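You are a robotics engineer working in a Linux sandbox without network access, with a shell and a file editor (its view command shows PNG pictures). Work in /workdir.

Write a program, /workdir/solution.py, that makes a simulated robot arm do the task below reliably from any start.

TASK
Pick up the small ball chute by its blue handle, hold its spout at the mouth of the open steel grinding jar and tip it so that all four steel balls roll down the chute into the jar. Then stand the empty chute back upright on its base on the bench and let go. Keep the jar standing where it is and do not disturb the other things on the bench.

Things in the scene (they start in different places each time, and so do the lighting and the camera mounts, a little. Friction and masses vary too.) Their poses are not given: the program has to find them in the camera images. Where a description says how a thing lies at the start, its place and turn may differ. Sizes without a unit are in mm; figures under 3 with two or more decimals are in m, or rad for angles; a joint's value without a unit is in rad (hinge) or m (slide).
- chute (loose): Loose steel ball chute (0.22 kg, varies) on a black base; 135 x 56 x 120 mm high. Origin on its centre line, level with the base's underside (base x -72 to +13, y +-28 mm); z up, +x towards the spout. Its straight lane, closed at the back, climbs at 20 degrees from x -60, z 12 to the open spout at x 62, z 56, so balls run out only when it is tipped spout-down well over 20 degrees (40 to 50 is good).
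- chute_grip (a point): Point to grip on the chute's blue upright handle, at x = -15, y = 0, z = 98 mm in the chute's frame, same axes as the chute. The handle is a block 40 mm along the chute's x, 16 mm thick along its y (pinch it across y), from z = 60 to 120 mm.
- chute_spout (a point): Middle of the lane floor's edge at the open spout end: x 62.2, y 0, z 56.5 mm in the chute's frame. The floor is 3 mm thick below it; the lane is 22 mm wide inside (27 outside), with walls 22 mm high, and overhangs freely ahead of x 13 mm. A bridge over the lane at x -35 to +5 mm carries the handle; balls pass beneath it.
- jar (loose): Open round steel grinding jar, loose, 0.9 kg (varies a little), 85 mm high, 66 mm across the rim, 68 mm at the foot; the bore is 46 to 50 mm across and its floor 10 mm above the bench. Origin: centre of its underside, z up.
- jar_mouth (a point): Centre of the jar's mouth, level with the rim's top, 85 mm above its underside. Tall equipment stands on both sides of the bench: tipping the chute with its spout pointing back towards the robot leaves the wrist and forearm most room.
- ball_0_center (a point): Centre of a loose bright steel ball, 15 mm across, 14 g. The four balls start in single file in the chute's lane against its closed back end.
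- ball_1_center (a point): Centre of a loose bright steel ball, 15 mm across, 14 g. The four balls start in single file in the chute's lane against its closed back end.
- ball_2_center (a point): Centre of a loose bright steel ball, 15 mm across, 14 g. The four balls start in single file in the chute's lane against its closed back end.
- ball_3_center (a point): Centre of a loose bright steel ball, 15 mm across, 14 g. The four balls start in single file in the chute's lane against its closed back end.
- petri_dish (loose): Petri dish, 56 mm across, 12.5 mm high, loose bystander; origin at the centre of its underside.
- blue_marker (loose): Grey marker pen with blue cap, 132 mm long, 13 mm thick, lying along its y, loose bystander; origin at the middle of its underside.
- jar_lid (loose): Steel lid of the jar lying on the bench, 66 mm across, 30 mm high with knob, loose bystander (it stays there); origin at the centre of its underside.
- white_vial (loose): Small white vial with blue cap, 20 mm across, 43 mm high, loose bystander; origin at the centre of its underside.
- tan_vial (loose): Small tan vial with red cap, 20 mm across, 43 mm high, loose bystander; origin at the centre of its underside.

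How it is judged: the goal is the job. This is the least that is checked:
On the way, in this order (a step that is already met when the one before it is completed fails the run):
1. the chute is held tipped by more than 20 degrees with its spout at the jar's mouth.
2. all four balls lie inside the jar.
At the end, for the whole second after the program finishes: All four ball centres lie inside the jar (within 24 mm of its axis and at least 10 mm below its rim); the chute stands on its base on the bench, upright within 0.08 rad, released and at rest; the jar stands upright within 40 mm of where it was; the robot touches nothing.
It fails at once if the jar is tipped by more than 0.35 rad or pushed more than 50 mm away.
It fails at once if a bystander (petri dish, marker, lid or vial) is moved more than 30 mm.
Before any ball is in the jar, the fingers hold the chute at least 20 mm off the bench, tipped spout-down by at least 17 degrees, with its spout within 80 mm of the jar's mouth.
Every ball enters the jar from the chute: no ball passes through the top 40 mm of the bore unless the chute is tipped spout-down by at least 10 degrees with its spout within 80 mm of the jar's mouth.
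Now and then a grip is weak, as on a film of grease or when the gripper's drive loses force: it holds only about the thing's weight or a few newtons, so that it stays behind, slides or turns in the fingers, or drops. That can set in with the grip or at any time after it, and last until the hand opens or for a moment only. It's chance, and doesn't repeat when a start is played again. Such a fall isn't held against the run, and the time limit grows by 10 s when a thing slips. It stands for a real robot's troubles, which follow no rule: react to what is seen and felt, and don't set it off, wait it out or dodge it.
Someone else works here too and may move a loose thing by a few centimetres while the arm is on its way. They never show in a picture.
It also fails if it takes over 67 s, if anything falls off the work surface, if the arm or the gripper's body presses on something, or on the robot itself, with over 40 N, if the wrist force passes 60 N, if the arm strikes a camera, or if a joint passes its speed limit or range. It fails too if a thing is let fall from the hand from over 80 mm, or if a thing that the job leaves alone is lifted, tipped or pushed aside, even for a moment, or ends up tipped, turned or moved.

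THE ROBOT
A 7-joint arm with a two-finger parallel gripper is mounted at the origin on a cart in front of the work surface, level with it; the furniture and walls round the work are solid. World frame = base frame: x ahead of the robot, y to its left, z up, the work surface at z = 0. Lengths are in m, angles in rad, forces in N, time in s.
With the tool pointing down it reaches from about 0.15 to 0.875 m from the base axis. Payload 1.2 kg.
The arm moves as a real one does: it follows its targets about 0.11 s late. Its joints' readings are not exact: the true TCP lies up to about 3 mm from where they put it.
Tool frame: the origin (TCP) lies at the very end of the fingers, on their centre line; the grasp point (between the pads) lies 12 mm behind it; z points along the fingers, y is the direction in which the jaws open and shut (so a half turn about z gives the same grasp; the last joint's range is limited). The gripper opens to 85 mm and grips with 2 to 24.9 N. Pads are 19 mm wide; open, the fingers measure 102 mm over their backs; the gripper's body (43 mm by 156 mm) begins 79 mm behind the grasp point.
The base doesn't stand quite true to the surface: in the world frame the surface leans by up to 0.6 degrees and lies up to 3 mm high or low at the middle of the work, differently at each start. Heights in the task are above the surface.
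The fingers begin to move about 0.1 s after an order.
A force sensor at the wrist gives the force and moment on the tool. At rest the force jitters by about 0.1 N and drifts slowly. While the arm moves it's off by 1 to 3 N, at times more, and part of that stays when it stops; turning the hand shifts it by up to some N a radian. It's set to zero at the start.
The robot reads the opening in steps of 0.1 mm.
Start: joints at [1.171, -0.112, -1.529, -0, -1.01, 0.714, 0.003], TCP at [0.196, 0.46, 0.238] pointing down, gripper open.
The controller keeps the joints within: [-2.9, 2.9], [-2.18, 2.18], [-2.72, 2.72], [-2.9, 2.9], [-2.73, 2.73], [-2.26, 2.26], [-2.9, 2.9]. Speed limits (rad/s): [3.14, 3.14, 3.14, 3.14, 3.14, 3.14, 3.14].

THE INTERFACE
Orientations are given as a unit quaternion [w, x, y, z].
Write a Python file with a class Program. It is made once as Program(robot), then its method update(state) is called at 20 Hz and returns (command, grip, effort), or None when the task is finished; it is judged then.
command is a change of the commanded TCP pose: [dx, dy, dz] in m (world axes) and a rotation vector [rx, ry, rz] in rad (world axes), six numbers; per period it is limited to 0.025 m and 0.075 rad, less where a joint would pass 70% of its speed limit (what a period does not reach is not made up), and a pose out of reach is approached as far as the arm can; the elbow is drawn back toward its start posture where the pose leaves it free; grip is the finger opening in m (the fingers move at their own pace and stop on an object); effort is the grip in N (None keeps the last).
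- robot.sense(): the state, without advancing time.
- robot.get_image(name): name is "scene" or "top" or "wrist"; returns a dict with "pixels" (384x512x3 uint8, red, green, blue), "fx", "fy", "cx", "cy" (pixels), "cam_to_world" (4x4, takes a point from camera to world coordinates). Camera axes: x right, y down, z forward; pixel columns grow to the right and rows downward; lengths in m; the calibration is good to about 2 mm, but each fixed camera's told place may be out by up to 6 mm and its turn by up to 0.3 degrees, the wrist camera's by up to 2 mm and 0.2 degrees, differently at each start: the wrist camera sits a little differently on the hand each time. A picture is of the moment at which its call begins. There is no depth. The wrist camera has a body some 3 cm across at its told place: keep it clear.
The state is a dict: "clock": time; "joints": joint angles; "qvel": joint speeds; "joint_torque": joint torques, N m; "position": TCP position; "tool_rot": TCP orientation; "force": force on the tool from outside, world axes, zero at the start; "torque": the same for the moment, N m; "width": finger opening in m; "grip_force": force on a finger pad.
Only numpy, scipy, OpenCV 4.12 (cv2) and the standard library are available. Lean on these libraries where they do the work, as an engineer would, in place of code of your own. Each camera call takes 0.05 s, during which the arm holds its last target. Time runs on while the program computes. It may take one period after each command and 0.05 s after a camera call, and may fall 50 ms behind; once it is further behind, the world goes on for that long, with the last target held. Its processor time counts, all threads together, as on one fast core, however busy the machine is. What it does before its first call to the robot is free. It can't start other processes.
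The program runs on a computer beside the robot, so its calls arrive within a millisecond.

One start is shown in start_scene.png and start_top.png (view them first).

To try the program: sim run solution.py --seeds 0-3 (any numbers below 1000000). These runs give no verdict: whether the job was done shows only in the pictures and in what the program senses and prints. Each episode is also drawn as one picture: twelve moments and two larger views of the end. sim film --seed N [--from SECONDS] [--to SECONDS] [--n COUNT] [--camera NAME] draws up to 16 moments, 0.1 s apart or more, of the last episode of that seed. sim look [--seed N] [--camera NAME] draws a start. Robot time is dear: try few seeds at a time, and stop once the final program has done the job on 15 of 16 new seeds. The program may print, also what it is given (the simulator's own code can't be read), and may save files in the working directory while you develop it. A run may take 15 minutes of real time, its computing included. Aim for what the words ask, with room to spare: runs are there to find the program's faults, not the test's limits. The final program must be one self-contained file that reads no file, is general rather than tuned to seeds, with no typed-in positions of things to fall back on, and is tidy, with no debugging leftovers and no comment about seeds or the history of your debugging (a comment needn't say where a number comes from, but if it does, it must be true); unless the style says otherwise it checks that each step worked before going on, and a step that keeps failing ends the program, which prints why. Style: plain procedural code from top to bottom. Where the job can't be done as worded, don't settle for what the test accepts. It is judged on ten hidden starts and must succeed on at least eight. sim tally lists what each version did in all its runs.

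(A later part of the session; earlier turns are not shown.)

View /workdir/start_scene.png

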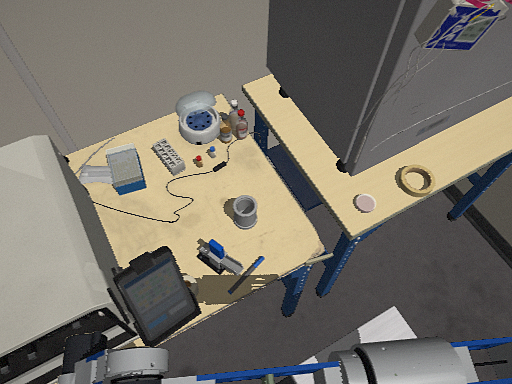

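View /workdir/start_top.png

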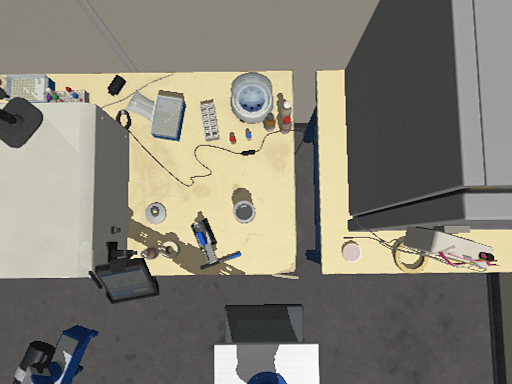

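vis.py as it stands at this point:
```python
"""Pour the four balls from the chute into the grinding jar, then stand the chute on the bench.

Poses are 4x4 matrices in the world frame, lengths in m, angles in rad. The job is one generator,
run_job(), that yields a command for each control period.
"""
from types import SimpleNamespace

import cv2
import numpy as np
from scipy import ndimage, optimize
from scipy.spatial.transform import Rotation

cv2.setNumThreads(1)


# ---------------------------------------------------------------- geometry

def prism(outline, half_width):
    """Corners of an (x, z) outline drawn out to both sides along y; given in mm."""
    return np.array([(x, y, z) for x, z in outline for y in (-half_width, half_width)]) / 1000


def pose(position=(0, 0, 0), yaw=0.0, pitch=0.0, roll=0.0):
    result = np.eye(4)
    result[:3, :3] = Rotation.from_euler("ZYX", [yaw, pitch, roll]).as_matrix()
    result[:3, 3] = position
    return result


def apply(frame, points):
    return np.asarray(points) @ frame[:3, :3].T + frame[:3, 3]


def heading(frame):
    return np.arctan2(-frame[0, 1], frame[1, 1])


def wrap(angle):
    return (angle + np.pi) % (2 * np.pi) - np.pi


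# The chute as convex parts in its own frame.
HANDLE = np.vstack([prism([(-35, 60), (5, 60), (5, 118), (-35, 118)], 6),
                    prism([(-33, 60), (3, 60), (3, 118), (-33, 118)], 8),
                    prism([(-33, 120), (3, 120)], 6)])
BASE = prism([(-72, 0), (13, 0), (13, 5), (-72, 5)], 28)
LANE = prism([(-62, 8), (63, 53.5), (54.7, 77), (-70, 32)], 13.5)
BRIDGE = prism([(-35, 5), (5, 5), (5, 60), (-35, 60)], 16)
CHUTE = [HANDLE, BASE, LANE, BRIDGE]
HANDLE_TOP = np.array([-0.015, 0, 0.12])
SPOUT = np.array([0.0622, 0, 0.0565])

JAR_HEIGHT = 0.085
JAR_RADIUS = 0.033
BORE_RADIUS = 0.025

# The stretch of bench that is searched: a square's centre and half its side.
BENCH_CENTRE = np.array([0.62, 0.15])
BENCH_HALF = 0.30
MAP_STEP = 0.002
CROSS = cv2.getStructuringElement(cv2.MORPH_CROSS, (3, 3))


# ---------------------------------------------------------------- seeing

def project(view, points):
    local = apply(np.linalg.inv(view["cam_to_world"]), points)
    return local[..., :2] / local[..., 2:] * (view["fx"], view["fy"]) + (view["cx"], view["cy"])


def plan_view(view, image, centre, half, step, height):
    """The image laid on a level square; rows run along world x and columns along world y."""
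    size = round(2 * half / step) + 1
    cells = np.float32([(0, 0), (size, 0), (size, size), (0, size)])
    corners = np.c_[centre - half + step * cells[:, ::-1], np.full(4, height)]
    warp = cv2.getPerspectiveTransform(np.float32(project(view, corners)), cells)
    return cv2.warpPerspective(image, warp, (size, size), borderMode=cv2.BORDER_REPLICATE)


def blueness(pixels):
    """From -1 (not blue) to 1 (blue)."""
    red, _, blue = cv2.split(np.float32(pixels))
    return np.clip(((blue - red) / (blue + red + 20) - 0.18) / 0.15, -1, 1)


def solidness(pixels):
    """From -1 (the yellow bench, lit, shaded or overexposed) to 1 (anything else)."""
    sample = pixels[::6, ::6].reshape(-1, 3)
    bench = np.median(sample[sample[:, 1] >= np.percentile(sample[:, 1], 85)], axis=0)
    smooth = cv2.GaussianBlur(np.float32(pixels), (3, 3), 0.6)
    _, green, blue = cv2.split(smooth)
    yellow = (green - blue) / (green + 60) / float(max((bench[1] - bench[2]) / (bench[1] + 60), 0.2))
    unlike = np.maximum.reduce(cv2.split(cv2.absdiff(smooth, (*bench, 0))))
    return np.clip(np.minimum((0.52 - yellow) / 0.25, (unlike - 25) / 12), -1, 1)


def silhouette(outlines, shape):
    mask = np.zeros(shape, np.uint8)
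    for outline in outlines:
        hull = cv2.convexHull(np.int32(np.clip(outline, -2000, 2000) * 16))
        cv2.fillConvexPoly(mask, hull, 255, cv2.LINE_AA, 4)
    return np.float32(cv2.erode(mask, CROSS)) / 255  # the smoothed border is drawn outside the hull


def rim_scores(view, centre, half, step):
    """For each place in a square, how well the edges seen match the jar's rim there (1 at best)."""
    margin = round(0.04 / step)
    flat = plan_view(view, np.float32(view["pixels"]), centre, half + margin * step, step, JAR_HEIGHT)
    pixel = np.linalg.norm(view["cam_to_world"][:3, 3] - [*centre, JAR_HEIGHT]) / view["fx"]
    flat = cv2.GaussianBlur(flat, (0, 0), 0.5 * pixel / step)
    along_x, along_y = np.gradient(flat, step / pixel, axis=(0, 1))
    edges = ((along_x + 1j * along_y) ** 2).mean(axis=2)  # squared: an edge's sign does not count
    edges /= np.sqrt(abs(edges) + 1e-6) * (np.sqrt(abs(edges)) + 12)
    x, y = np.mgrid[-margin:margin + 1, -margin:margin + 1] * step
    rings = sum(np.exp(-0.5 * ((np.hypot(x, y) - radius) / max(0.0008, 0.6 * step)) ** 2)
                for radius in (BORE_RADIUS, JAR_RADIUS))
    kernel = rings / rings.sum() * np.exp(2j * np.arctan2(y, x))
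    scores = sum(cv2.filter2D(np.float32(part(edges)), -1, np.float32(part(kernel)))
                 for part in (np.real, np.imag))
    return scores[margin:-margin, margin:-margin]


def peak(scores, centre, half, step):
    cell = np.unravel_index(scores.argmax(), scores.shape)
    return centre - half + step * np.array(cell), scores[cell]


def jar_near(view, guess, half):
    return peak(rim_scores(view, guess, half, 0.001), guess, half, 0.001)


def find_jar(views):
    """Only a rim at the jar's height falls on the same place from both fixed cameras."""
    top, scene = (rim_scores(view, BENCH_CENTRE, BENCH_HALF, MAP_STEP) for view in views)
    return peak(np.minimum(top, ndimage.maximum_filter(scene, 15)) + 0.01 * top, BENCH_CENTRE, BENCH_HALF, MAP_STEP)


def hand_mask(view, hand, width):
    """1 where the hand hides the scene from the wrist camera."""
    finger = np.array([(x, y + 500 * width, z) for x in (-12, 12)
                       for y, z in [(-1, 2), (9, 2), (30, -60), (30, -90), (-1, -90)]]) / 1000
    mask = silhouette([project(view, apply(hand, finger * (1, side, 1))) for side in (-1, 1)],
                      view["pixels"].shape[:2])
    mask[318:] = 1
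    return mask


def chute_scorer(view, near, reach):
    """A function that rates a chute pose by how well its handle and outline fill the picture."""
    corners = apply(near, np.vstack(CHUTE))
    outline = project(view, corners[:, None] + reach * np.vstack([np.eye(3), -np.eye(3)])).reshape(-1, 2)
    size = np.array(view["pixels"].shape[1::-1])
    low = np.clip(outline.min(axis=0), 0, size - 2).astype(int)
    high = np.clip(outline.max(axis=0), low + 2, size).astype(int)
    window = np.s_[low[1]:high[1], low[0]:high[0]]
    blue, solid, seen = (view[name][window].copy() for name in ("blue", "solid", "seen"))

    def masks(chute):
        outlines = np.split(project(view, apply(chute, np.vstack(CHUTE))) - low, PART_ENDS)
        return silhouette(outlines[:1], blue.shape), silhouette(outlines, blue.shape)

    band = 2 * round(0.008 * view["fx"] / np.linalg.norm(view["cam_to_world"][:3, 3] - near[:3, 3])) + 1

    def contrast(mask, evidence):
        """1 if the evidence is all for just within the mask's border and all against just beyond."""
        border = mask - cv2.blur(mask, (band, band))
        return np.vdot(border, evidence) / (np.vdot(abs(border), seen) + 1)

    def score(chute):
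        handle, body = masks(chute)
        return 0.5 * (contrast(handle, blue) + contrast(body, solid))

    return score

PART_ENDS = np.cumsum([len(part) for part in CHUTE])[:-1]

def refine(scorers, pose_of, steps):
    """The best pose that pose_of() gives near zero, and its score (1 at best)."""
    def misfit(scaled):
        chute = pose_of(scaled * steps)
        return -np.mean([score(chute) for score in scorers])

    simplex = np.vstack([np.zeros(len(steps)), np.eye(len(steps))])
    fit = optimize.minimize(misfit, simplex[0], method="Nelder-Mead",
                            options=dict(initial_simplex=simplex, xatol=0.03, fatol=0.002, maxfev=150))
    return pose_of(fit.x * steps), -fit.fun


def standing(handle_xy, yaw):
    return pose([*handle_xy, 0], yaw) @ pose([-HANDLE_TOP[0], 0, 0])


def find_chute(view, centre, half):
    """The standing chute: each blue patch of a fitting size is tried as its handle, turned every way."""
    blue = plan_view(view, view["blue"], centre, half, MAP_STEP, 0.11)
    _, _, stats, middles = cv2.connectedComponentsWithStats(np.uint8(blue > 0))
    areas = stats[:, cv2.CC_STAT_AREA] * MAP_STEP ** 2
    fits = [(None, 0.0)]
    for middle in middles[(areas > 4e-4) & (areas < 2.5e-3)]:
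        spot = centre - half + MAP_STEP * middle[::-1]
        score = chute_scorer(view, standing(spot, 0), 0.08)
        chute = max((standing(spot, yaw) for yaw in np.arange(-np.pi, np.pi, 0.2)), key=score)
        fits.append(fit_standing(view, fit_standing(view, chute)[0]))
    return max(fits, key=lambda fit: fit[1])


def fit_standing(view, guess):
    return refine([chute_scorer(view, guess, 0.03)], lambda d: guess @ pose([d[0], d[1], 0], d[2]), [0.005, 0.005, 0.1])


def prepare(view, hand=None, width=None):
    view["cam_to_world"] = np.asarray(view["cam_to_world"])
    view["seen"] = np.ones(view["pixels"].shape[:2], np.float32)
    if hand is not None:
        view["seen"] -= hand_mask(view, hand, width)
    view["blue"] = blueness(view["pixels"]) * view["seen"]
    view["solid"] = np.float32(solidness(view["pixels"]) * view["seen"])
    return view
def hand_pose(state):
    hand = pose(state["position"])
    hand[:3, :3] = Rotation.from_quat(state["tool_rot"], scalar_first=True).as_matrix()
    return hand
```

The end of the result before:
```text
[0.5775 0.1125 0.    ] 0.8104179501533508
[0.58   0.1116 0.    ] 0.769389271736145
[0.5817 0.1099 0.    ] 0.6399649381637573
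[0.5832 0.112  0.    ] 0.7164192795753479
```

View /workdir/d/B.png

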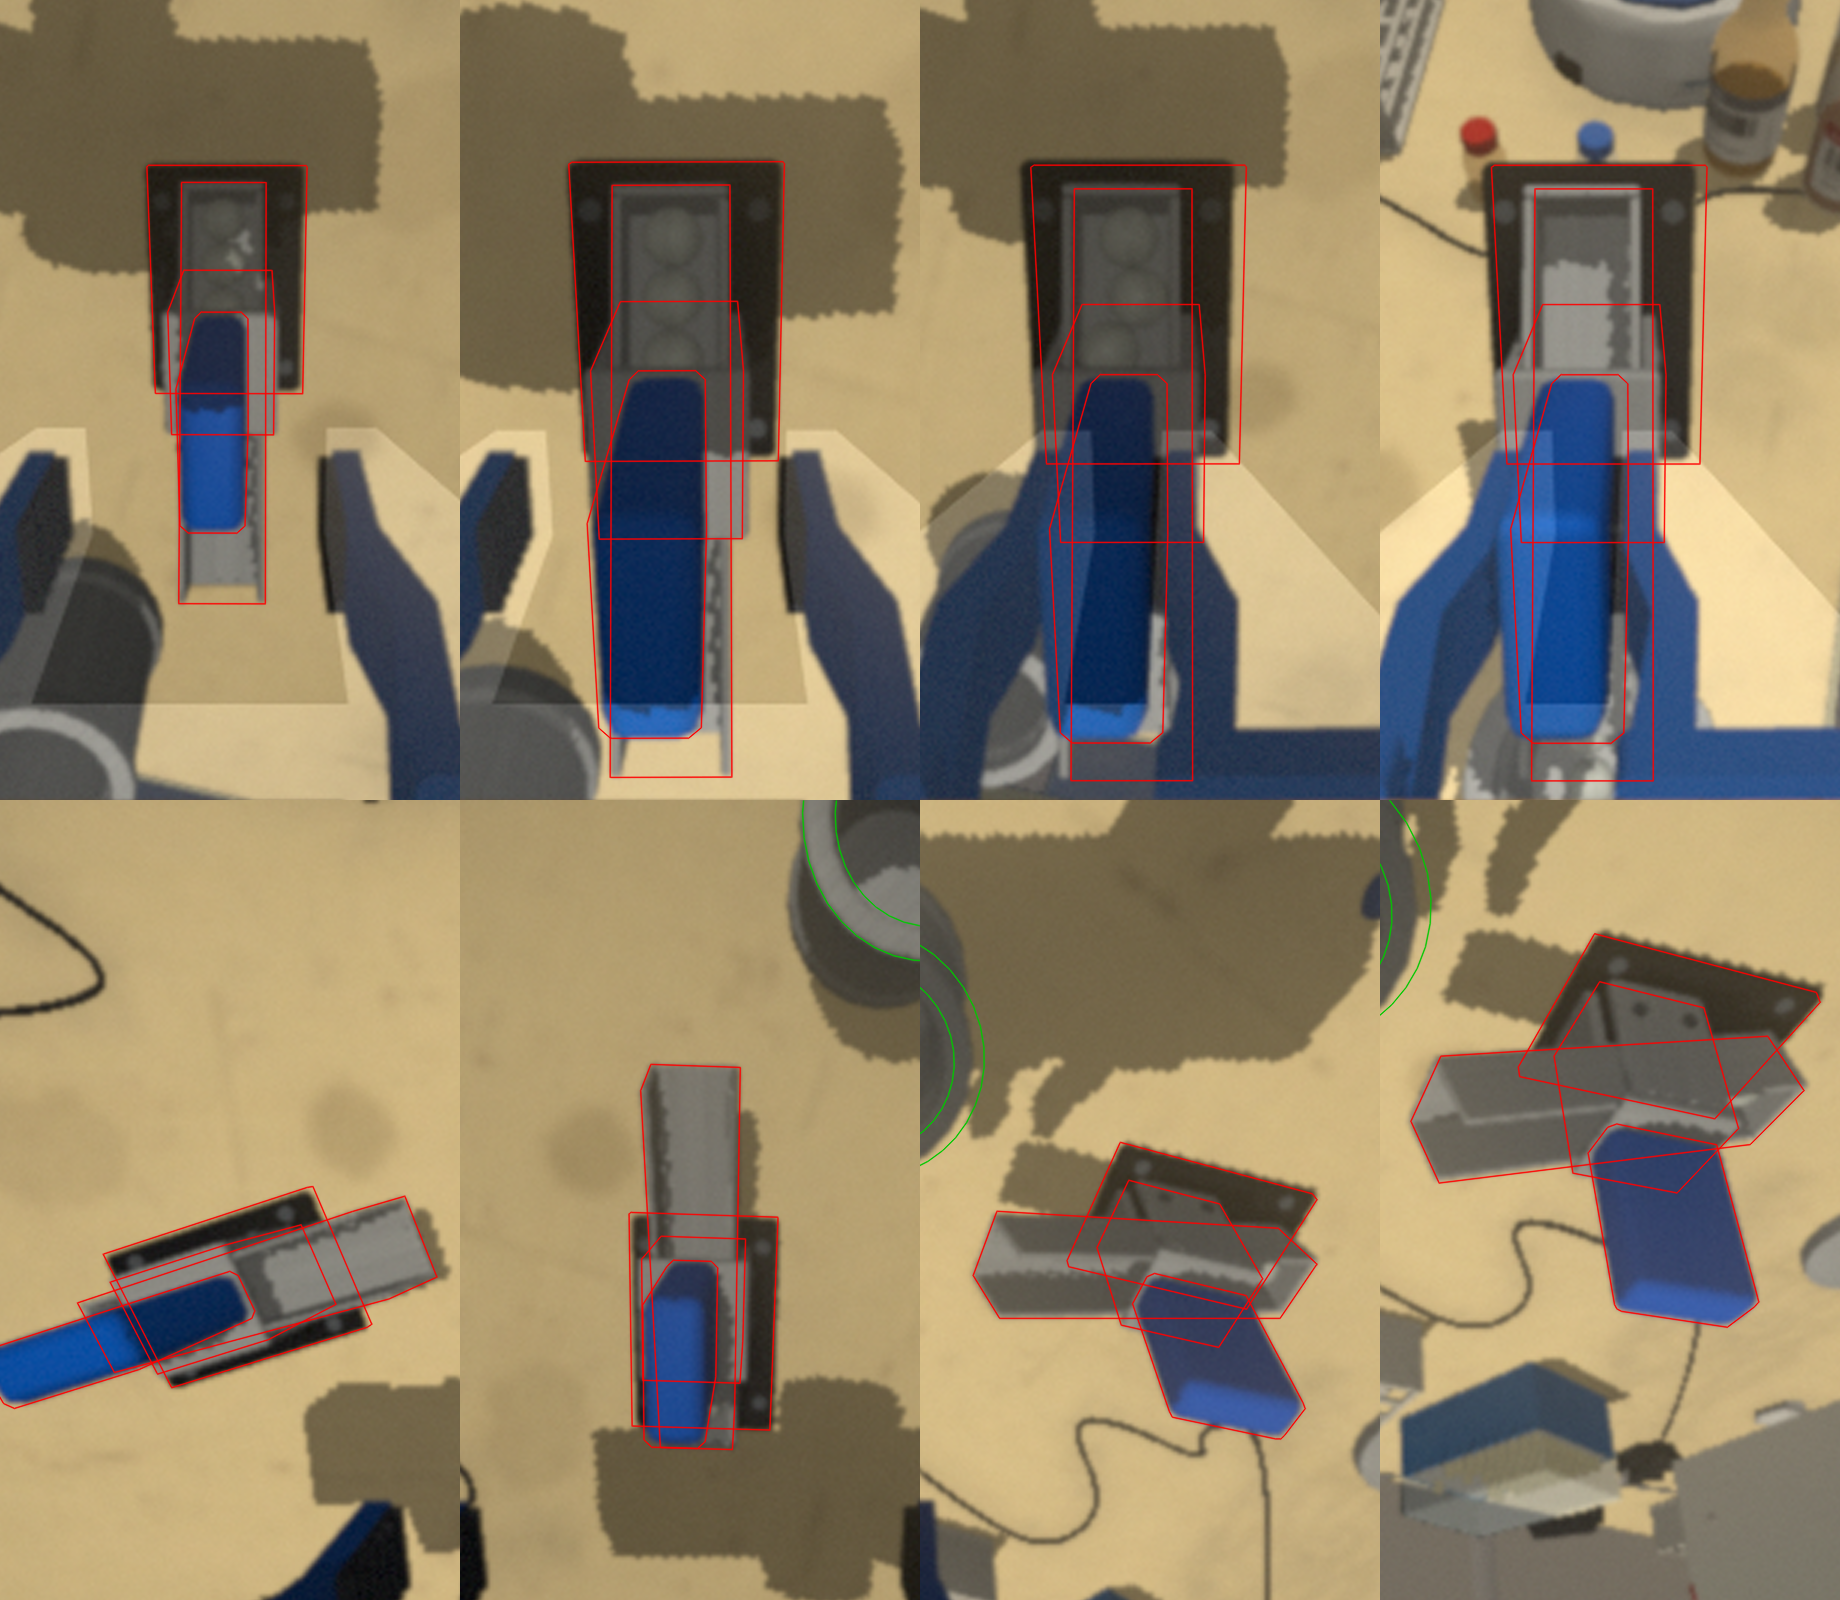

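```bash
cd /workdir; cat > ik.py <<'E'
import numpy as np,vis as V
from scipy.spatial.transform import Rotation as R
np.set_printoptions(precision=2,suppress=True,linewidth=200)
q0=np.array([1.171,-.112,-1.529,0,-1.01,.714,.003]);sg=(1,1,-1,1,-1,1,1)
Ls=[.2065,.3672,.4583,0,.1343,.3012,0]
def fk(q):
    r=np.eye(3);p=np.zeros(3);ax=[];ps=[]
    for i,a in enumerate('zyyzyyz'):
        ax.append(r[:,2 if a=='z' else 1]*sg[i]);ps.append(p);c,s=np.cos(q[i]*sg[i]),np.sin(q[i]*sg[i])
        r=r@np.array([[c,-s,0],[s,c,0],[0,0,1]] if a=='z' else [[c,0,s],[0,1,0],[-s,0,c]]);p=p+r[:,2]*Ls[i]
    ax=np.array(ax);ps=np.array(ps);return p,r,np.c_[np.cross(ax,p-ps),ax].T,ps
def step(q,T,k):
    p,r,J,_=fk(q);P=np.linalg.pinv(J);e=np.r_[T[:3,3]-p,R.from_matrix(T[:3,:3]@r.T).as_rotvec()]
    return q+P@e*min(1,.2/(np.linalg.norm(e)+1e-9))+k*(np.eye(7)-P@J)@(q0-q)
def clear(q):
    p,r,J,ps=fk(q);pts=np.vstack([np.linspace(ps[2],ps[4],12),np.linspace(ps[4],ps[5],4),np.linspace(ps[5],p,8)])
    box=lambda lo,hi:np.linalg.norm(pts-np.clip(pts,lo,hi),axis=1).min()
    return box([.47,-2,0],[2,-.26,2]),min(box([.31,.28,0],[.43,.5,.36]),box([.35,.42,0],[.9,1,.34]))
def pour(j,yaw,k,flip=0,tilt=.75):
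    G=V.pose([-.015,0,.072],np.pi*flip,roll=np.pi)
    P=lambda t:V.pose([*j,.095],yaw)@V.pose([-.012,0,0],pitch=t)@V.pose(-V.SPOUT)@G
    q=np.array([0,.39,-1.24,0,-.78,.727,V.wrap(-(yaw+np.pi*(1-flip)))])
    for i in range(15):q=step(q,P(0),k)
    c=[]
    for t in np.linspace(0,tilt,50):q=step(q,P(t),k);c.append(clear(q))
    return q,np.min(c,0)
if __name__=='__main__':
  for k in(0,.01,.03,.1,.3):print(k,pour([.554,-.021],-2.9,k,tilt=.78)[0])
  print('real -0.2447 -0.3811 -2.1387  0.5127 -0.6739  0.0591 -0.7556')
  for j in([.44,-.05],[.44,.08],[.55,-.06],[.55,.03],[.66,-.05],[.66,.03],[.68,.1]):
    print(j,*['%d:%s'%(y,pour(j,np.radians(y),.05)[1]) for y in(-220,-200,-180,-160,-145,-130,-115,-100)],pour(j,np.radians(-150),.05)[0])
E
python3 ik.py
```

```text
0 [-0.25 -0.38 -2.13  0.51 -0.68  0.06 -0.75]
0.01 [-0.24 -0.38 -2.13  0.51 -0.67  0.07 -0.75]
0.03 [-0.24 -0.39 -2.14  0.51 -0.64  0.09 -0.75]
0.1 [-0.23 -0.4  -2.16  0.5  -0.59  0.13 -0.74]
0.3 [-0.23 -0.41 -2.17  0.5  -0.55  0.17 -0.74]
real -0.2447 -0.3811 -2.1387  0.5127 -0.6739  0.0591 -0.7556
[0.44, -0.05] -220:[0.15 0.23] -200:[0.18 0.28] -180:[0.21 0.33] -160:[0.21 0.31] -145:[0.19 0.29] -130:[0.16 0.27] -115:[0.12 0.25] -100:[0.09 0.24] [-0.56 -0.62 -2.29  0.71 -0.79  0.39 -1.27]
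[0.44, 0.08] -220:[0.28 0.11] -200:[0.3  0.15] -180:[0.33 0.2 ] -160:[0.33 0.19] -145:[0.3  0.17] -130:[0.26 0.15] -115:[0.23 0.13] -100:[0.2  0.12] [-0.13 -0.72 -2.33  0.53 -0.77  0.19 -0.83]
[0.55, -0.06] -220:[0.14 0.23] -200:[0.17 0.28] -180:[0.2  0.34] -160:[0.16 0.34] -145:[0.12 0.33] -130:[0.09 0.32] -115:[0.06 0.3 ] -100:[0.04 0.29] [-0.43 -0.27 -2.05  0.72 -0.69  0.32 -1.25]
[0.55, 0.03] -220:[0.23 0.15] -200:[0.26 0.2 ] -180:[0.28 0.25] -160:[0.25 0.28] -145:[0.21 0.27] -130:[0.17 0.25] -115:[0.14 0.23] -100:[0.11 0.21] [-0.22 -0.33 -2.1   0.64 -0.66  0.22 -1.03]
[0.66, -0.05] -220:[0.15 0.22] -200:[0.18 0.28] -180:[0.21 0.34] -160:[0.15 0.33] -145:[0.11 0.32] -130:[0.07 0.31] -115:[0.05 0.31] -100:[0.03 0.3 ] [-0.32  0.02 -1.79  0.7  -0.62  0.28 -1.17]
[0.66, 0.03] -220:[0.23 0.16] -200:[0.26 0.2 ] -180:[0.28 0.26] -160:[0.22 0.29] -145:[0.18 0.28] -130:[0.14 0.27] -115:[0.12 0.26] -100:[0.1  0.26] [-0.17 -0.02 -1.83  0.64 -0.6   0.22 -1.01]
[0.68, 0.1] -220:[0.29 0.13] -200:[0.3  0.15] -180:[0.32 0.2 ] -160:[0.28 0.25] -145:[0.24 0.24] -130:[0.2  0.23] -115:[0.18 0.23] -100:[0.16 0.22] [-0.02  0.03 -1.78  0.55 -0.57  0.17 -0.84]
```

```bash
cd /workdir; cat > solution.py <<'E'
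"""Pour the four balls from the chute into the grinding jar, then stand the chute on the bench.

Poses are 4x4 matrices, lengths in m, angles in rad. The hand frame has its origin at the TCP, z up
the fingers and x towards the wrist camera. The job is one generator, run_job(), which yields a
command for each control period; `job` carries what the steps share.
"""
from itertools import product
from types import SimpleNamespace

import cv2
import numpy as np
from scipy import ndimage, optimize
from scipy.spatial.transform import Rotation

cv2.setNumThreads(1)


class Failure(Exception):
    """The job cannot go on."""


class Slip(Exception):
    """The fingers do not hold the chute as they did."""


class JarMoved(Exception):
    """The jar is no longer where the chute is heading."""


# ---------------------------------------------------------------- geometry

def prism(outline, half_width):
    """Corners, in m, of an (x, z) outline in mm that is drawn out to both sides along y."""
    return np.array([(x, y, z) for x, z in outline for y in (-half_width, half_width)]) / 1000


def pose(position=(0, 0, 0), yaw=0.0, pitch=0.0, roll=0.0):
    frame = np.eye(4)
    frame[:3, :3] = Rotation.from_euler("ZYX", [yaw, pitch, roll]).as_matrix()
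    frame[:3, 3] = position
    return frame


def pose_about(pivot, position, yaw=0.0, pitch=0.0, roll=0.0):
    """The pose that puts a body's point `pivot` at `position`."""
    frame = pose(position, yaw, pitch, roll)
    frame[:3, 3] -= frame[:3, :3] @ pivot
    return frame


def apply(frame, points):
    return np.asarray(points) @ frame[:3, :3].T + frame[:3, 3]


def angles(frame):
    """Yaw, pitch and roll."""
    return Rotation.from_matrix(frame[:3, :3]).as_euler("ZYX")


def azimuth(point):
    return np.arctan2(point[1], point[0])


def wrap(angle):
    return (angle + np.pi) % (2 * np.pi) - np.pi


def shortfall(value, wanted):
    return np.maximum(wanted - value, 0)


# The chute in its own frame, as convex parts and as discs (x, radius) that cover it from above.
HANDLE = np.vstack([prism([(-35, 60), (5, 60), (5, 118), (-35, 118)], 6),
                    prism([(-33, 60), (3, 60), (3, 118), (-33, 118)], 8),
                    prism([(-33, 120), (3, 120)], 6)])
BASE = prism([(-72, 0), (13, 0), (13, 5), (-72, 5)], 28)
LANE = prism([(-62, 8), (63, 53.5), (54.7, 77), (-70, 32)], 13.5)
BRIDGE = prism([(-35, 5), (5, 5), (5, 60), (-35, 60)], 17)
CORNERS = np.vstack([HANDLE, BASE, LANE, BRIDGE])
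PART_ENDS = np.cumsum([len(HANDLE), len(BASE), len(LANE)])
DISC_X, DISC_RADIUS = np.array([(-52, 35), (-30, 35), (-7, 35), (20, 19), (52, 18)]).T / 1000
GRIP = np.array([-0.015, 0, 0.084])  # low on the handle: less leverage, more length to slide
GRIP_TO_TCP = np.array([0, 0, -0.012])
SPOUT = np.array([0.0622, 0, 0.0565])
HEEL = np.array([-0.072, 0, 0])
HANDLE_THICKNESS = 0.016
BALL_RADIUS = 0.0075
BALL_COUNT = 4

JAR_HEIGHT = 0.085
JAR_RADIUS = 0.033
BORE_RADIUS = 0.025
JAR_FLOOR = 0.010

# The square in front of the robot that is searched and mapped.
MAP_CENTRE = np.array([0.62, 0.15])
MAP_HALF = 0.30
MAP_STEP = 0.002

PERIOD = 0.05
EFFORT = 24.9
OPEN = 0.046
TWIST_LIMIT = 2.78  # of the last joint
WRIST_ROOM = (-0.14, 0.16)  # y range for the leaning wrist, between the tall equipment
HOVER = 0.075  # above the grasp
CARRY_HEIGHT = 0.056  # the base clears the vials and the spout clears the jar
SPOUT_SETBACK = 0.012  # short of the jar's axis, as the balls fly on
POUR_TILT = np.radians(43)
TOOL_TO_HAND = np.diag([-1.0, 1, -1])
CROSS = cv2.getStructuringElement(cv2.MORPH_CROSS, (3, 3))


def shift(before, after):
    """The furthest that a corner of the chute moves between two poses."""
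    return np.linalg.norm(apply(before, CORNERS) - apply(after, CORNERS), axis=1).max()


def hand_pose(state):
    hand = pose(state["position"])
    hand[:3, :3] = Rotation.from_quat(state["tool_rot"], scalar_first=True).as_matrix() @ TOOL_TO_HAND
    return hand


def twist(hand):
    """The last joint's angle for an upright hand."""
    return wrap(azimuth(hand[:3, 3]) - angles(hand)[0])


def turn_between(start, end):
    """The change of yaw from one hand pose to another, the way round that the last joint allows."""
    return azimuth(end[:3, 3]) - azimuth(start[:3, 3]) - twist(end) + twist(start)


def grasp_on(chute):
    """The hand's pose on the handle, with the camera behind the chute if the last joint allows."""
    hand = chute @ pose(GRIP + GRIP_TO_TCP, np.pi)
    return hand if abs(twist(hand)) < TWIST_LIMIT else hand @ pose(yaw=np.pi)


def resting(chute, x=0.0, y=0.0, turn=0.0, lean=0.0):
    """A pose on the bench near `chute`: standing, or leaning back on its heel."""
    heel = apply(chute @ pose([x, y, 0], turn), HEEL)
    return pose_about(HEEL, [*heel[:2], 0], angles(chute)[0] + turn, -abs(lean))


# ---------------------------------------------------------------- seeing

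def project(view, points):
    local = apply(np.linalg.inv(view["cam_to_world"]), points)
    return local[..., :2] / local[..., 2:] * (view["fx"], view["fy"]) + (view["cx"], view["cy"])


def pixel_size(view, point):
    return np.linalg.norm(view["cam_to_world"][:3, 3] - point) / view["fx"]


def plan_view(view, image, centre, half, step, height):
    """The image laid on a level square; the row counts world x and the column world y."""
    size = round(2 * half / step) + 1
    cells = np.float32([(0, 0), (size, 0), (size, size), (0, size)])
    corners = np.c_[centre - half + step * cells[:, ::-1], np.full(4, height)]
    warp = cv2.getPerspectiveTransform(np.float32(project(view, corners)), cells)
    return cv2.warpPerspective(np.float32(image), warp, (size, size), borderMode=cv2.BORDER_REPLICATE)


def silhouette(outlines, shape):
    """The convex hulls of some sets of pixels, filled, with soft borders."""
    mask = np.zeros(shape, np.uint8)
    for outline in outlines:
        hull = cv2.convexHull(np.int32(np.clip(outline, -2000, 2000) * 16))
        cv2.fillConvexPoly(mask, hull, 255, cv2.LINE_AA, 4)
    return np.float32(cv2.erode(mask, CROSS)) / 255  # the soft border is drawn outside the hull


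def hand_mask(view, width):
    """1 where the gripper fills the wrist picture."""
    sections = ([(0, -1), (9, -1), (9, 26), (0, 26)], [(2, 20), (9, 20), (17, 45), (17, 85), (6, 85)],
                [(6, 66), (55, 66), (55, 90), (6, 90)])  # pad, finger, slide: (y beyond the jaw, z) in mm
    parts = [np.array([(x, side * (y + 500 * width), z) for y, z in section for x in (-11, 11)]) / 1000
             for section in sections for side in (-1, 1)]
    mask = silhouette([project(view, apply(view["hand"], part)) for part in parts], view["pixels"].shape[:2])
    mask[343:] = 1  # the gripper's body
    return mask


def add_evidence(view):
    """Maps from -1 (no) to 1 (yes) of what is blue, black, or solid (not the yellow bench)."""
    sample = view["pixels"][::6, ::6].reshape(-1, 3)
    bench = np.median(sample[sample[:, 1] >= np.percentile(sample[:, 1], 85)], axis=0).tolist()
    smooth = cv2.GaussianBlur(np.float32(view["pixels"]), (3, 3), 0.6)
    red, green, blue = cv2.split(smooth)
    yellow = (green - blue) / (green + 60) / max((bench[1] - bench[2]) / (bench[1] + 60), 0.2)
    unlike = np.maximum.reduce(cv2.split(cv2.absdiff(smooth, (*bench, 0))))
    evidence = {"blue": ((blue - red) / (blue + red + 20) - 0.18) / 0.15,
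                "black": (0.32 - green / bench[1]) / 0.08,
                "solid": np.minimum((0.52 - yellow) / 0.25, (unlike - 25) / 12)}
    for name, values in evidence.items():
        view[name] = np.clip(values, -1, 1) * view["seen"]


def look(job, camera):
    view = dict(job.robot.get_image(camera))
    view["cam_to_world"] = np.asarray(view["cam_to_world"])
    view["seen"] = np.ones(view["pixels"].shape[:2], np.float32)
    if camera == "wrist":
        view["hand"] = view["cam_to_world"] @ job.hand_in_camera
        view["seen"] -= hand_mask(view, job.state["width"])
    add_evidence(view)
    return view


def rim_scores(view, centre, half, step):
    """For each place in a square, how well the edges seen match the jar's rim there (1 at best)."""
    margin = round(0.04 / step)
    pixel = pixel_size(view, [*centre, JAR_HEIGHT])
    flat = plan_view(view, view["pixels"], centre, half + margin * step, step, JAR_HEIGHT)
    flat = cv2.GaussianBlur(flat, (0, 0), 0.5 * pixel / step)
    along_x, along_y = np.gradient(flat, step / pixel, axis=(0, 1))
    edges = ((along_x + 1j * along_y) ** 2).mean(axis=2)  # squared: an edge's sign does not count
    strength = np.sqrt(abs(edges)) + 1e-3
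    edges /= strength * (strength + 6)
    x, y = np.mgrid[-margin:margin + 1, -margin:margin + 1] * step
    rings = sum(np.exp(-0.5 * ((np.hypot(x, y) - radius) / 0.001) ** 2) for radius in (BORE_RADIUS, JAR_RADIUS))
    kernel = rings / rings.sum() * np.exp(2j * np.arctan2(y, x))
    scores = sum(cv2.filter2D(np.float32(part(edges)), -1, np.float32(part(kernel))) for part in (np.real, np.imag))
    return scores[margin:-margin, margin:-margin]


def peak(scores, centre, half, step):
    cell = np.unravel_index(scores.argmax(), scores.shape)
    return centre - half + step * np.array(cell), scores[cell]


def jar_near(view, guess):
    return peak(rim_scores(view, guess, 0.07, 0.001), guess, 0.07, 0.001)


def find_jar(top, scene):
    """Only a rim at the jar's height falls on the same place from both fixed cameras."""
    above, aside = (rim_scores(view, MAP_CENTRE, MAP_HALF, MAP_STEP) for view in (top, scene))
    agreed = np.minimum(above, ndimage.maximum_filter(aside, 19))
    return peak(0.9 * agreed + 0.1 * above, MAP_CENTRE, MAP_HALF, MAP_STEP)


def chute_scorer(view, near, reach):
    """A function that rates how a chute pose's handle, base and outline fit the picture (1 at best)."""
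    around = apply(near, CORNERS)[:, None] + reach * np.vstack([np.eye(3), -np.eye(3)])
    outline = project(view, around.reshape(-1, 3))
    size = np.array(view["seen"].shape[::-1])
    low = np.clip(outline.min(axis=0), 0, size - 2).astype(int)
    high = np.clip(outline.max(axis=0), low + 2, size).astype(int)
    blue, black, solid, seen = (view[name][low[1]:high[1], low[0]:high[0]].copy()
                                for name in ("blue", "black", "solid", "seen"))
    band = 2 * round(0.008 / pixel_size(view, near[:3, 3])) + 1

    def contrast(mask, evidence):
        border = mask - cv2.blur(mask, (band, band))  # positive just inside, negative just outside
        return np.vdot(border, evidence) / (np.vdot(abs(border), seen) + 1)

    def score(chute):
        handle, base, lane, bridge = np.split(project(view, apply(chute, CORNERS)) - low, PART_ENDS)
        upper = silhouette([handle, lane, bridge], seen.shape)
        whole = np.maximum(upper, silhouette([base], seen.shape))
        return np.array([contrast(silhouette([handle], seen.shape), blue),
                         contrast(whole - upper, black), contrast(whole, solid)])

    return score


def overall(scores):
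    return float(scores @ (0.5, 0.2, 0.3))


def refine(view, pose_of, steps):
    """The chute pose that fits best among those that pose_of() gives near zero, and its score."""
    score = chute_scorer(view, pose_of(*np.zeros(len(steps))), 0.025)
    simplex = np.vstack([np.zeros(len(steps)), np.eye(len(steps))])
    fit = optimize.minimize(lambda scaled: -overall(score(pose_of(*scaled * steps))), simplex[0],
                            method="Nelder-Mead",
                            options=dict(initial_simplex=simplex, xatol=0.06, fatol=0.002, maxfev=40 * len(steps)))
    return pose_of(*fit.x * steps), -fit.fun


def best(fits):
    return max(fits, key=lambda fit: fit[1], default=(None, 0.0))


def fit_resting(view, guess):
    """Fit the place and heading of a chute on the bench, and its lean if the guess leans."""
    lean = -angles(guess)[1]
    if lean < 0.05:
        return refine(view, lambda x, y, turn: resting(guess, x, y, turn), [0.005, 0.005, 0.1])
    return refine(view, lambda x, y, turn, more: resting(guess, x, y, turn, lean + more), [0.005, 0.005, 0.1, 0.1])


def find_chute(view, centre, half, lean=0.0):
    """Try each blue patch of a fitting size as the handle, with the chute turned every way."""
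    grip_height = apply(resting(np.eye(4), lean=lean), GRIP)[2]
    blue = plan_view(view, view["blue"], centre, half, MAP_STEP, grip_height + 0.01)
    _, _, stats, middles = cv2.connectedComponentsWithStats(np.uint8(blue > 0))
    areas = stats[:, cv2.CC_STAT_AREA] * MAP_STEP ** 2
    fits = []
    for middle in middles[(areas > 4e-4) & (areas < 3.5e-3)]:
        grip = [*(centre - half + MAP_STEP * middle[::-1]), grip_height]
        guesses = [pose_about(GRIP, grip, yaw, -lean) for yaw in np.arange(-np.pi, np.pi, 0.2)]
        score = chute_scorer(view, guesses[0], 0.08)
        yaw = angles(max(guesses, key=lambda chute: overall(score(chute))))[0]
        chute, _ = best(fit_resting(view, pose_about(GRIP, grip, yaw + flip, -lean)) for flip in (0, np.pi))
        fits.append(fit_resting(view, chute))
    return best(fits)


def slid(chute, x, z, pitch):
    """The chute after sliding and turning between the pads."""
    return chute @ pose_about(GRIP, GRIP + (x, 0, z), pitch=pitch)


def fit_held(view, guess):
    return refine(view, lambda x, z, pitch: slid(guess, x, z, pitch), [0.002, -0.003, -0.04])


def search_held(view, last):
    """Fit a chute that may have slid or swung a long way in the fingers."""
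    score = chute_scorer(view, last, 0.05)
    guesses = [last @ pose_about(GRIP + (-x, 0, drop), GRIP, pitch=pitch) for x, drop, pitch
               in product((-0.006, 0, 0.006), (0, 0.012, 0.024, 0.036), np.arange(-0.84, 0.4, 0.12))]
    guesses.sort(key=lambda chute: -overall(score(chute)))
    return fit_held(view, best(fit_held(view, guess) for guess in [last] + guesses[:2])[0])


def count_balls(view, jar):
    return BALL_COUNT


# ---------------------------------------------------------------- planning

def map_bench(job, top, chute):
    """Map the distance to the other things, without and with thin ones such as cables."""
    jar_box = np.array(list(product((-0.034, 0.034), (-0.034, 0.034), (0, JAR_HEIGHT)))) + [*job.jar, 0]
    outlines = np.split(project(top, apply(chute, CORNERS)), PART_ENDS) + [project(top, jar_box)]
    others = cv2.dilate(silhouette(outlines, top["seen"].shape), CROSS, iterations=4) == 0
    green = top["pixels"][:, :, 1]
    thin = cv2.morphologyEx(green, cv2.MORPH_BLACKHAT, np.ones((5, 5), np.uint8)) > 50
    bulky = ndimage.binary_opening(ndimage.binary_closing((top["solid"] > -0.3) | (top["black"] > 0)), np.ones((3, 3)))
    job.to_things, job.to_clutter = (
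        MAP_STEP * ndimage.distance_transform_edt(plan_view(top, mask & others, MAP_CENTRE, MAP_HALF, MAP_STEP, 0.03) < 0.5)
        for mask in (bulky, bulky | thin))


def gaps(job, distances, places, yaws):
    """For each place and yaw, the room round the chute's discs: to mapped things, and to the jar."""
    forward = np.stack([np.cos(yaws), np.sin(yaws)], axis=-1)
    discs = np.asarray(places)[..., None, :] + DISC_X[:, None] * forward[..., None, :]
    cells = np.moveaxis((discs - MAP_CENTRE + MAP_HALF) / MAP_STEP, -1, 0)
    return (ndimage.map_coordinates(distances, cells, order=1) - DISC_RADIUS,
            np.linalg.norm(discs - job.jar, axis=-1) - JAR_RADIUS - DISC_RADIUS)


def pouring(jar, yaw, tilt):
    """The chute with its spout over the jar's mouth, sinking towards the rim as it tips."""
    height = np.interp(tilt, [0, 0.3, POUR_TILT], [CARRY_HEIGHT + SPOUT[2], JAR_HEIGHT + 0.012, JAR_HEIGHT + 0.006])
    return pose_about(SPOUT, apply(pose([*jar, height], yaw), [-SPOUT_SETBACK, 0, 0]), yaw, tilt)


def choose_pour_yaw(job):
    """Spout towards the robot, turned aside as far as the things behind the jar and the wrist need."""
    def cost(yaw):
        chute = pouring(job.jar, yaw, 0)
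        hand = chute @ np.linalg.inv(job.grip)
        room, _ = gaps(job, job.to_things, chute[:2, 3], yaw)
        wrist_y = job.jar[1] + 0.2 * np.sin(yaw)
        return (abs(wrap(yaw - np.pi)) ** 2 + 0.3 * abs(turn_between(job.goal, hand))
                + 15 * shortfall(room, 0.035).sum() + 80 * abs(wrist_y - np.clip(wrist_y, *WRIST_ROOM))
                + 100 * (abs(twist(hand)) > TWIST_LIMIT))

    return min(np.pi + np.arange(-0.7, 1.5, 0.04), key=cost)


def choose_stand(job, chute):
    """The nearest place on the bench with room for the chute as it is heading."""
    yaw = angles(chute)[0]
    offsets = np.array(list(product(np.linspace(-0.2, 0.2, 41), repeat=2)))
    room, to_jar = gaps(job, job.to_clutter, chute[:2, 3] + offsets, np.full(len(offsets), yaw))
    cost = np.linalg.norm(offsets, axis=1) + 20 * shortfall(np.minimum(room, to_jar), 0.018).max(axis=1)
    return pose([*(chute[:2, 3] + offsets[cost.argmin()]), 0], yaw)


def plan_route(job, end):
    """A level curve for the held chute that keeps off the jar and, if it can, over bare bench."""
    start = job.goal @ job.grip
    turn = turn_between(job.goal, end @ np.linalg.inv(job.grip))
    yaw, pitch, roll = angles(start)

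    def route(s, bulge_x, bulge_y, hurry):
        arch = 4 * s * (1 - s)
        x, y, z = (a + s * (b - a) for a, b in zip(start[:3, 3], end[:3, 3]))
        return x + arch * bulge_x, y + arch * bulge_y, z, yaw + turn * (s + arch * hurry)

    bulges = np.linspace(-0.18, 0.18, 19)
    options = np.array(list(product(bulges, bulges, (0, -0.2, 0.2))))
    x, y, _, yaws = route(np.linspace(0, 1, 21), *options.T[..., None])
    room, to_jar = gaps(job, job.to_things, np.stack([x, y], axis=-1), yaws)
    lengths = np.hypot(np.diff(x), np.diff(y))
    cost = (20 * lengths.max(axis=1) + 0.1 * abs(options[:, 2]) + 0.2 * shortfall(room, 0.02).sum(axis=(1, 2))
            + 5 * shortfall(to_jar[..., :-1], 0.02).sum(axis=(1, 2)) + 0.3 * shortfall(to_jar[..., -1], 0.01).sum(axis=1))
    choice = cost.argmin()

    def path(s):
        *position, heading = route(s, *options[choice])
        return pose(position, heading, (1 - s) * pitch, (1 - s) * roll)

    return path, max(0.6, 20 * lengths[choice].max() / 0.16, 20 * abs(np.diff(yaws[choice])).max() / 1.2, abs(turn) / 0.8)


def straight(start, end, pivot=np.zeros(3), turn=None):
    """A path along which the body's point `pivot` runs straight while the body turns evenly."""
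    first, change = angles(start), wrap(angles(end) - angles(start))
    if turn is not None:
        change[0] = turn
    return lambda s: pose_about(pivot, (1 - s) * apply(start, pivot) + s * apply(end, pivot), *(first + s * change))


# ---------------------------------------------------------------- moving

def eased(seconds):
    """Progress from 0 to 1, one value a period, starting and stopping gently."""
    return (1 - np.cos(np.linspace(0, np.pi, round(seconds / PERIOD) + 1)[1:])) / 2


def command(job, hand):
    """The command that takes the arm's target to a hand pose."""
    turn = Rotation.from_matrix(hand[:3, :3] @ job.goal[:3, :3].T).as_rotvec()
    step = np.r_[hand[:3, 3] - job.goal[:3, 3], turn]
    job.goal = hand
    return step, job.opening, EFFORT


def wait(job, seconds):
    for _ in range(round(seconds / PERIOD)):
        yield command(job, job.goal)


def settle(job):
    """Let the arm catch up, and count further moves from where it has come to."""
    yield from wait(job, 0.3)
    job.goal = hand_pose(job.state)


def travel(job, target, speed=0.25):
    """Move the empty hand. Stops and returns False if it bumps into something."""
    turn = turn_between(job.goal, target)
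    distance = np.linalg.norm(target[:3, 3] - job.goal[:3, 3])
    swing = np.hypot(turn, angles(target)[1] - angles(job.goal)[1])
    path = straight(job.goal, target, turn=turn)
    force = job.state["force"]
    for s in eased(max(0.3 + distance / speed, swing / 0.9)):
        yield command(job, path(s))
        if np.linalg.norm(job.state["force"] - force) > 9:
            yield command(job, hand_pose(job.state))
            return False
        force = 0.9 * force + 0.1 * job.state["force"]
    return True


def rise(job):
    """Lift the open fingers clear of the handle."""
    yield from travel(job, pose([0, 0, shortfall(job.goal[2, 3], 0.16)]) @ job.goal)


def approach_bench(job):
    """Swing round close to the base, inside the equipment that overhangs the bench."""
    for bearing in (azimuth(job.goal[:3, 3]) - 0.15, 0.35):
        if not (yield from travel(job, pose(yaw=bearing) @ pose([0.37, 0, 0.29]), speed=0.3)):
            raise Failure("the way to the bench is blocked")


# ---------------------------------------------------------------- holding the chute

def holding(job):
    return job.state["width"] > 0.6 * HANDLE_THICKNESS


def check_grip(job):
    """Raise Slip, with job.grip brought up to date, if the chute is seen to have moved in the hand."""
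    view = look(job, "wrist")
    expected = view["hand"] @ job.seen_grip
    score = chute_scorer(view, expected, 0.03)
    chute, fit = fit_held(view, expected)
    if fit < 0.7 * job.grip_fit:
        chute, fit = search_held(view, expected)
    job.grip_fit += 0.3 * (fit - job.grip_fit)
    if shift(expected, chute) > 0.004 and score(chute)[0] > score(expected)[0] + 0.04:
        seen_grip = np.linalg.inv(view["hand"]) @ chute
        job.grip = seen_grip @ np.linalg.inv(job.seen_grip) @ job.grip
        job.seen_grip = seen_grip
        raise Slip("the chute moved in the fingers")


def check_jar(job):
    """Raise JarMoved, with job.jar brought up to date, if the scene camera sees it elsewhere."""
    place, fit = jar_near(look(job, "scene"), job.jar + job.scene_error)
    if fit > 0.45 and np.linalg.norm(place - job.scene_error - job.jar) > 0.004:
        job.jar = place - job.scene_error
        raise JarMoved


def carry(job, path, seconds, look_every, watch_jar=False, need_force=True):
    """Move the held chute along a path of chute poses, feeling and watching the grip."""
    for tick, s in enumerate(eased(seconds), 1):
        yield command(job, path(s) @ np.linalg.inv(job.grip))
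        if not holding(job):
            raise Slip("the chute left the fingers")
        if tick % look_every == 0:
            check_grip(job)
        if need_force and job.state["grip_force"] < 0.4 * EFFORT:
            raise Slip("the grip lost its force")
        if watch_jar and tick % 10 == 1:
            check_jar(job)


def release(job):
    job.opening = OPEN
    for _ in range(40):
        yield command(job, job.goal)
        if job.state["width"] > OPEN - 0.004:
            return
    raise Failure("the fingers do not open")


# ---------------------------------------------------------------- the steps of the job

def survey(job):
    """Find the jar and the chute with the fixed cameras and map the rest of the bench."""
    for _ in range(3):
        top = look(job, "top")
        job.jar, jar_fit = find_jar(top, look(job, "scene"))
        job.chute, chute_fit = find_chute(top, MAP_CENTRE, MAP_HALF)
        if jar_fit > 0.35 and chute_fit > 0.45:
            map_bench(job, top, job.chute)
            return
    raise Failure("the fixed cameras do not show both the jar and the chute")


def measure_jar(job):
    """Place the jar with the wrist camera, and learn how far out the scene camera is."""
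    job.opening = 0.085
    for attempt in range(3):
        above = job.jar
        yield from travel(job, pose([above[0] + 0.02, above[1], 0.175 + 0.02 * attempt]))
        yield from settle(job)
        place, fit = jar_near(look(job, "wrist"), above)
        scene_place, scene_fit = jar_near(look(job, "scene"), above)
        if fit > 0.25:
            job.jar, job.scene_error = place, scene_place - place
            if scene_fit > 0.25 and np.linalg.norm(job.scene_error) < 0.02 and np.linalg.norm(place - above) < 0.025:
                job.opening = OPEN
                return
    raise Failure("the wrist and scene cameras do not agree on the jar")


def sight_chute(job):
    """Update job.chute from above: standing, or leaning back on the jar after a fall."""
    view = look(job, "wrist")
    near = apply(job.chute, GRIP)[:2]
    chute, fit = best([fit_resting(view, resting(job.chute)), find_chute(view, near, 0.09)])
    if job.slipped:
        leaning, leaning_fit = best(find_chute(view, near, 0.09, lean) for lean in (0.3, 0.6))
        if leaning_fit > fit + 0.05 and angles(leaning)[1] < -0.08:
            chute, fit = leaning, leaning_fit
    if fit > 0.45:
        job.chute = chute
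    return fit > 0.45


def hover_over_chute(job):
    for _ in range(4):
        aimed_at = job.chute
        yield from travel(job, grasp_on(aimed_at) @ pose([0, 0, HOVER]))
        yield from settle(job)
        if sight_chute(job) and shift(aimed_at, job.chute) < 0.015 and abs(turn_between(job.goal, grasp_on(job.chute))) < 0.5:
            return
    raise Failure("the wrist camera does not show a chute that can be picked up")


def pick_up(job):
    """Close the fingers on the handle and note how the chute sits in the hand."""
    for _ in range(4):
        yield from hover_over_chute(job)
        if (yield from travel(job, grasp_on(job.chute), speed=0.1)):
            yield from settle(job)
            chute, fit = fit_resting(look(job, "wrist"), job.chute)
            if fit > 0.45 and shift(chute, job.chute) < 0.008:
                job.opening = 0.0
                yield from wait(job, 0.65)
                if abs(job.state["width"] - HANDLE_THICKNESS) < 0.002 and job.state["grip_force"] > 0.4 * EFFORT:
                    note_grip(job, chute)
                    return
                yield from release(job)
        print("The grasp did not take; trying again.")
        yield from rise(job)
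    raise Failure("the handle could not be gripped")


def note_grip(job, chute):
    """Record the chute's pose in the hand: as the pads centre it, and as the camera sees it."""
    view = look(job, "wrist")
    grip = np.linalg.inv(view["hand"]) @ chute
    yaw, pitch, _ = angles(grip)
    job.grip = pose(grip[:3, 3] * (1, 0, 1), np.pi * round(yaw / np.pi), pitch)
    held = view["hand"] @ job.grip
    held, _ = refine(view, lambda x, y: held @ pose([x, y, 0]), [0.002, 0.002])
    held, job.grip_fit = fit_held(view, held)
    job.seen_grip = np.linalg.inv(view["hand"]) @ held


def level(job, **watch):
    """Bring the held chute upright at carrying height, with the spout staying over the same spot."""
    chute = job.goal @ job.grip
    yaw, pitch, _ = angles(chute)
    upright = pose_about(SPOUT, [*apply(chute, SPOUT)[:2], CARRY_HEIGHT + SPOUT[2]], yaw)
    if shift(chute, upright) > 0.004:
        yield from carry(job, straight(chute, upright, SPOUT), max(0.7, abs(pitch) / 0.65), 3, **watch)


def pour(job):
    """Lift the chute, bring its spout to the jar's mouth and tip it."""
    yield from level(job)
    for _ in range(4):
        try:
            yaw = choose_pour_yaw(job)
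            yield from carry(job, *plan_route(job, pouring(job.jar, yaw, 0)), 4, watch_jar=True)
            yield from settle(job)
            check_jar(job)
            break
        except JarMoved:
            print("The jar was moved; following it.")
    else:
        raise Failure("the jar keeps moving")
    # The lane is level at 20 degrees: passing that slowly makes the balls leave slowly.
    yield from carry(job, straight(job.goal @ job.grip, pouring(job.jar, yaw, 0.3), SPOUT), 0.6, 2)
    job.tipped = True
    yield from carry(job, lambda s: pouring(job.jar, yaw, 0.3 + (POUR_TILT - 0.3) * (s + s ** 3) / 2), 2.0, 2)
    yield from carry(job, lambda s: pouring(job.jar, yaw, POUR_TILT), 0.3, 2)


def lower_to_bench(job):
    """Bring the held chute straight down until the bench is felt."""
    chute = job.goal @ job.grip
    just_above = pose([*chute[:2, 3], min(0.008, chute[2, 3])], angles(chute)[0])
    yield from carry(job, straight(chute, just_above), 0.7, 4, need_force=False)
    yield from wait(job, 0.2)
    hanging = job.state["force"][2]
    for _ in range(28):
        yield command(job, pose([0, 0, -0.0007]) @ job.goal)
        if job.state["force"][2] > hanging + 2:
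            return
    print("The bench was not felt; the chute may already be standing on it.")


def put_down(job):
    """Stand the chute on a free spot, following it if it slips, let go and lift the hand clear."""
    for _ in range(8):
        chute = job.goal @ job.grip
        if not holding(job) or apply(chute, BASE)[:, 2].min() < 0.003:
            break
        try:
            stand = choose_stand(job, chute)
            if np.linalg.norm(stand[:2, 3] - chute[:2, 3]) > 0.005 and shift(resting(chute), job.chute) > 0.008:
                yield from level(job, need_force=False)
                stand = choose_stand(job, job.goal @ job.grip)
                yield from carry(job, *plan_route(job, pose([0, 0, CARRY_HEIGHT]) @ stand), 4, need_force=False)
            yield from lower_to_bench(job)
            break
        except Slip:
            job.slipped = True
    job.chute = resting(job.goal @ job.grip)
    yield from release(job)
    yield from rise(job)


def balls_in_jar(job):
    """Look straight down the bore and count."""
    camera = np.linalg.inv(job.hand_in_camera)[:3, 3]
    yield from travel(job, pose_about(camera * (1, 1, 0), [*job.jar, 0.15], angles(job.goal)[0]))
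    yield from settle(job)
    return count_balls(look(job, "wrist"), job.jar)


def run_job(job):
    job.goal = hand_pose(job.state)
    job.hand_in_camera = np.linalg.inv(job.robot.get_image("wrist")["cam_to_world"]) @ job.goal
    survey(job)
    yield from approach_bench(job)
    yield from measure_jar(job)
    balls = 0
    for _ in range(4):
        yield from pick_up(job)
        job.slipped = job.tipped = False
        try:
            yield from pour(job) if balls < BALL_COUNT else level(job)
        except Slip as slip:
            print(f"Slip: {slip}; setting it down to grip it afresh.")
            job.slipped = True
        yield from put_down(job)
        yield from hover_over_chute(job)
        if job.tipped:
            balls = yield from balls_in_jar(job)
        if balls == BALL_COUNT and abs(angles(job.chute)[1]) < 0.05:
            print("Done: four balls are in the jar and the chute stands on the bench.")
            return
    raise Failure(f"after four tries {balls} balls are seen in the jar and the job is not finished")


class Program:
    def __init__(self, robot):
        self.job = SimpleNamespace(robot=robot, opening=OPEN, slipped=False)
        self.commands = run_job(self.job)

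    def update(self, state):
        self.job.state = state
        try:
            return next(self.commands, None)
        except Failure as failure:
            print(f"Stopped: {failure}.")
            return None
E
cat > wrap.py <<'E'

import pickle as _pk, inspect as _in, os as _os
np.set_printoptions(precision=4,suppress=True,linewidth=200)
_L=dict(st=[],im=[],ev=[]);_J=[None];_ph=['']
def _ev(*a):
    _L['ev'].append('%.2f '%_J[0].state['clock']+' '.join(str(x) for x in a))
_look=look
def look(job,c):
    v=_look(job,c)
    _L['im'].append(dict(t=job.state['clock'],cam=c,ph=_ph[0],w=job.state['width'],v={k:v[k] for k in v if k not in('blue','black','solid','seen')},**{k:getattr(job,k,None) for k in('jar','chute','grip','seen_grip')}))
    return v
def _gen(n):
    f=globals()[n]
    def g(job,*a,**k):
        _ev('>',n);o=_ph[0];_ph[0]=n
        try: r=yield from f(job,*a,**k)
        except Exception as e:
            _ev('!',n,repr(e),*([job.grip[:3,3],angles(job.grip)] if hasattr(job,'grip') else []));_ph[0]=o;raise
        _ph[0]=o;return r
    globals()[n]=g
for _n in 'measure_jar hover_over_chute pick_up level pour lower_to_bench put_down balls_in_jar release'.split():_gen(_n)
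def _fn(n):
    f=globals()[n]
    def g(*a,**k):
        r=f(*a,**k);x=r
        if isinstance(r,tuple): x=(np.r_[r[0][:3,3],angles(r[0])] if np.shape(r[0])==(4,4) else r[0],round(float(r[1]),3))
        _ev(n,*(x if isinstance(x,tuple) else [x]));return r
    globals()[n]=g
for _n in 'find_jar jar_near find_chute choose_pour_yaw count_balls search_held'.split():_fn(_n)
_P=Program
class Program(_P):
    def update(s,st):
        j=s.job;_J[0]=j
        if not _L['st']: s.t0=None
        _L['st'].append(dict(st,ph=_ph[0],grip=getattr(j,'grip',None),jar=getattr(j,'jar',None)))
        c=super().update(st)
        if c is not None and FAULT:
            cond,kind,dur=FAULT
            hand=hand_pose(st);tilt=np.degrees(np.arccos(min(1,hand[2,2])));ph=_ph[0];t=st['clock'];z=hand[2,3]
            if s.t0 is None and c[1]==0 and eval(cond): s.t0=t;_ev('FAULT');print('fault at',t)
            if s.t0 is not None and c[1]>0: s.t0=-999
            if s.t0 is not None and t<s.t0+dur: c=(c[0],0,2.) if kind=='weak' else (c[0],.017,2.)
        if c is None:
            look(j,'scene');look(j,'top')
            f='d/run_%d.pkl'%int(abs(_L['im'][0]['v']['cam_to_world'][0][3])*1e6);print(f);_pk.dump(_L,open(f,'wb'))
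        return c
E
cat > dev.sh <<'E'
#!/bin/bash
# dev.sh SEEDS [FAULT]
(cat solution.py; echo "FAULT=${2:-None}"; cat wrap.py) > dev.py; sim run dev.py --seeds $1 | tee -a runs.log
E
chmod +x dev.sh; time ./dev.sh 2-5
```

```text
seed 2: ran (26.85 s, 0.25 s of it while the program computed)
  peaks (forces smoothed over 0.04 s; joint_speed as a share of its limit): {'wrist_N': 4.16, 'joint_speed': 0.46}
  printed:
    Done: four balls are in the jar and the chute stands on the bench.
    d/run_449104.pkl
seed 3: ran (28.62 s, 0.17 s of it while the program computed)
  peaks (forces smoothed over 0.04 s; joint_speed as a share of its limit): {'wrist_N': 3.53, 'joint_speed': 0.44}
  printed:
    Done: four balls are in the jar and the chute stands on the bench.
    d/run_452847.pkl
seed 4: ran (26.48 s, 0.28 s of it while the program computed)
  peaks (forces smoothed over 0.04 s; joint_speed as a share of its limit): {'wrist_N': 3.5, 'joint_speed': 0.4}
  printed:
    Done: four balls are in the jar and the chute stands on the bench.
    d/run_475659.pkl
seed 5: ran (25.95 s, 0.25 s of it while the program computed)
  peaks (forces smoothed over 0.04 s; joint_speed as a share of its limit): {'wrist_N': 3.21, 'joint_speed': 0.32}
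  printed:
    Done: four balls are in the jar and the chute stands on the bench.
    d/run_442198.pkl
seed 2 drawn, picture: /workdir/pics/film_24_2.png
seed 3 drawn, picture: /workdir/pics/film_24_3.png
seed 4 drawn, picture: /workdir/pics/film_24_4.png
seed 5 drawn, picture: /workdir/pics/film_24_5.png
4 run

real	1m24.553s
user	0m0.039s
sys	0m0.014s
```

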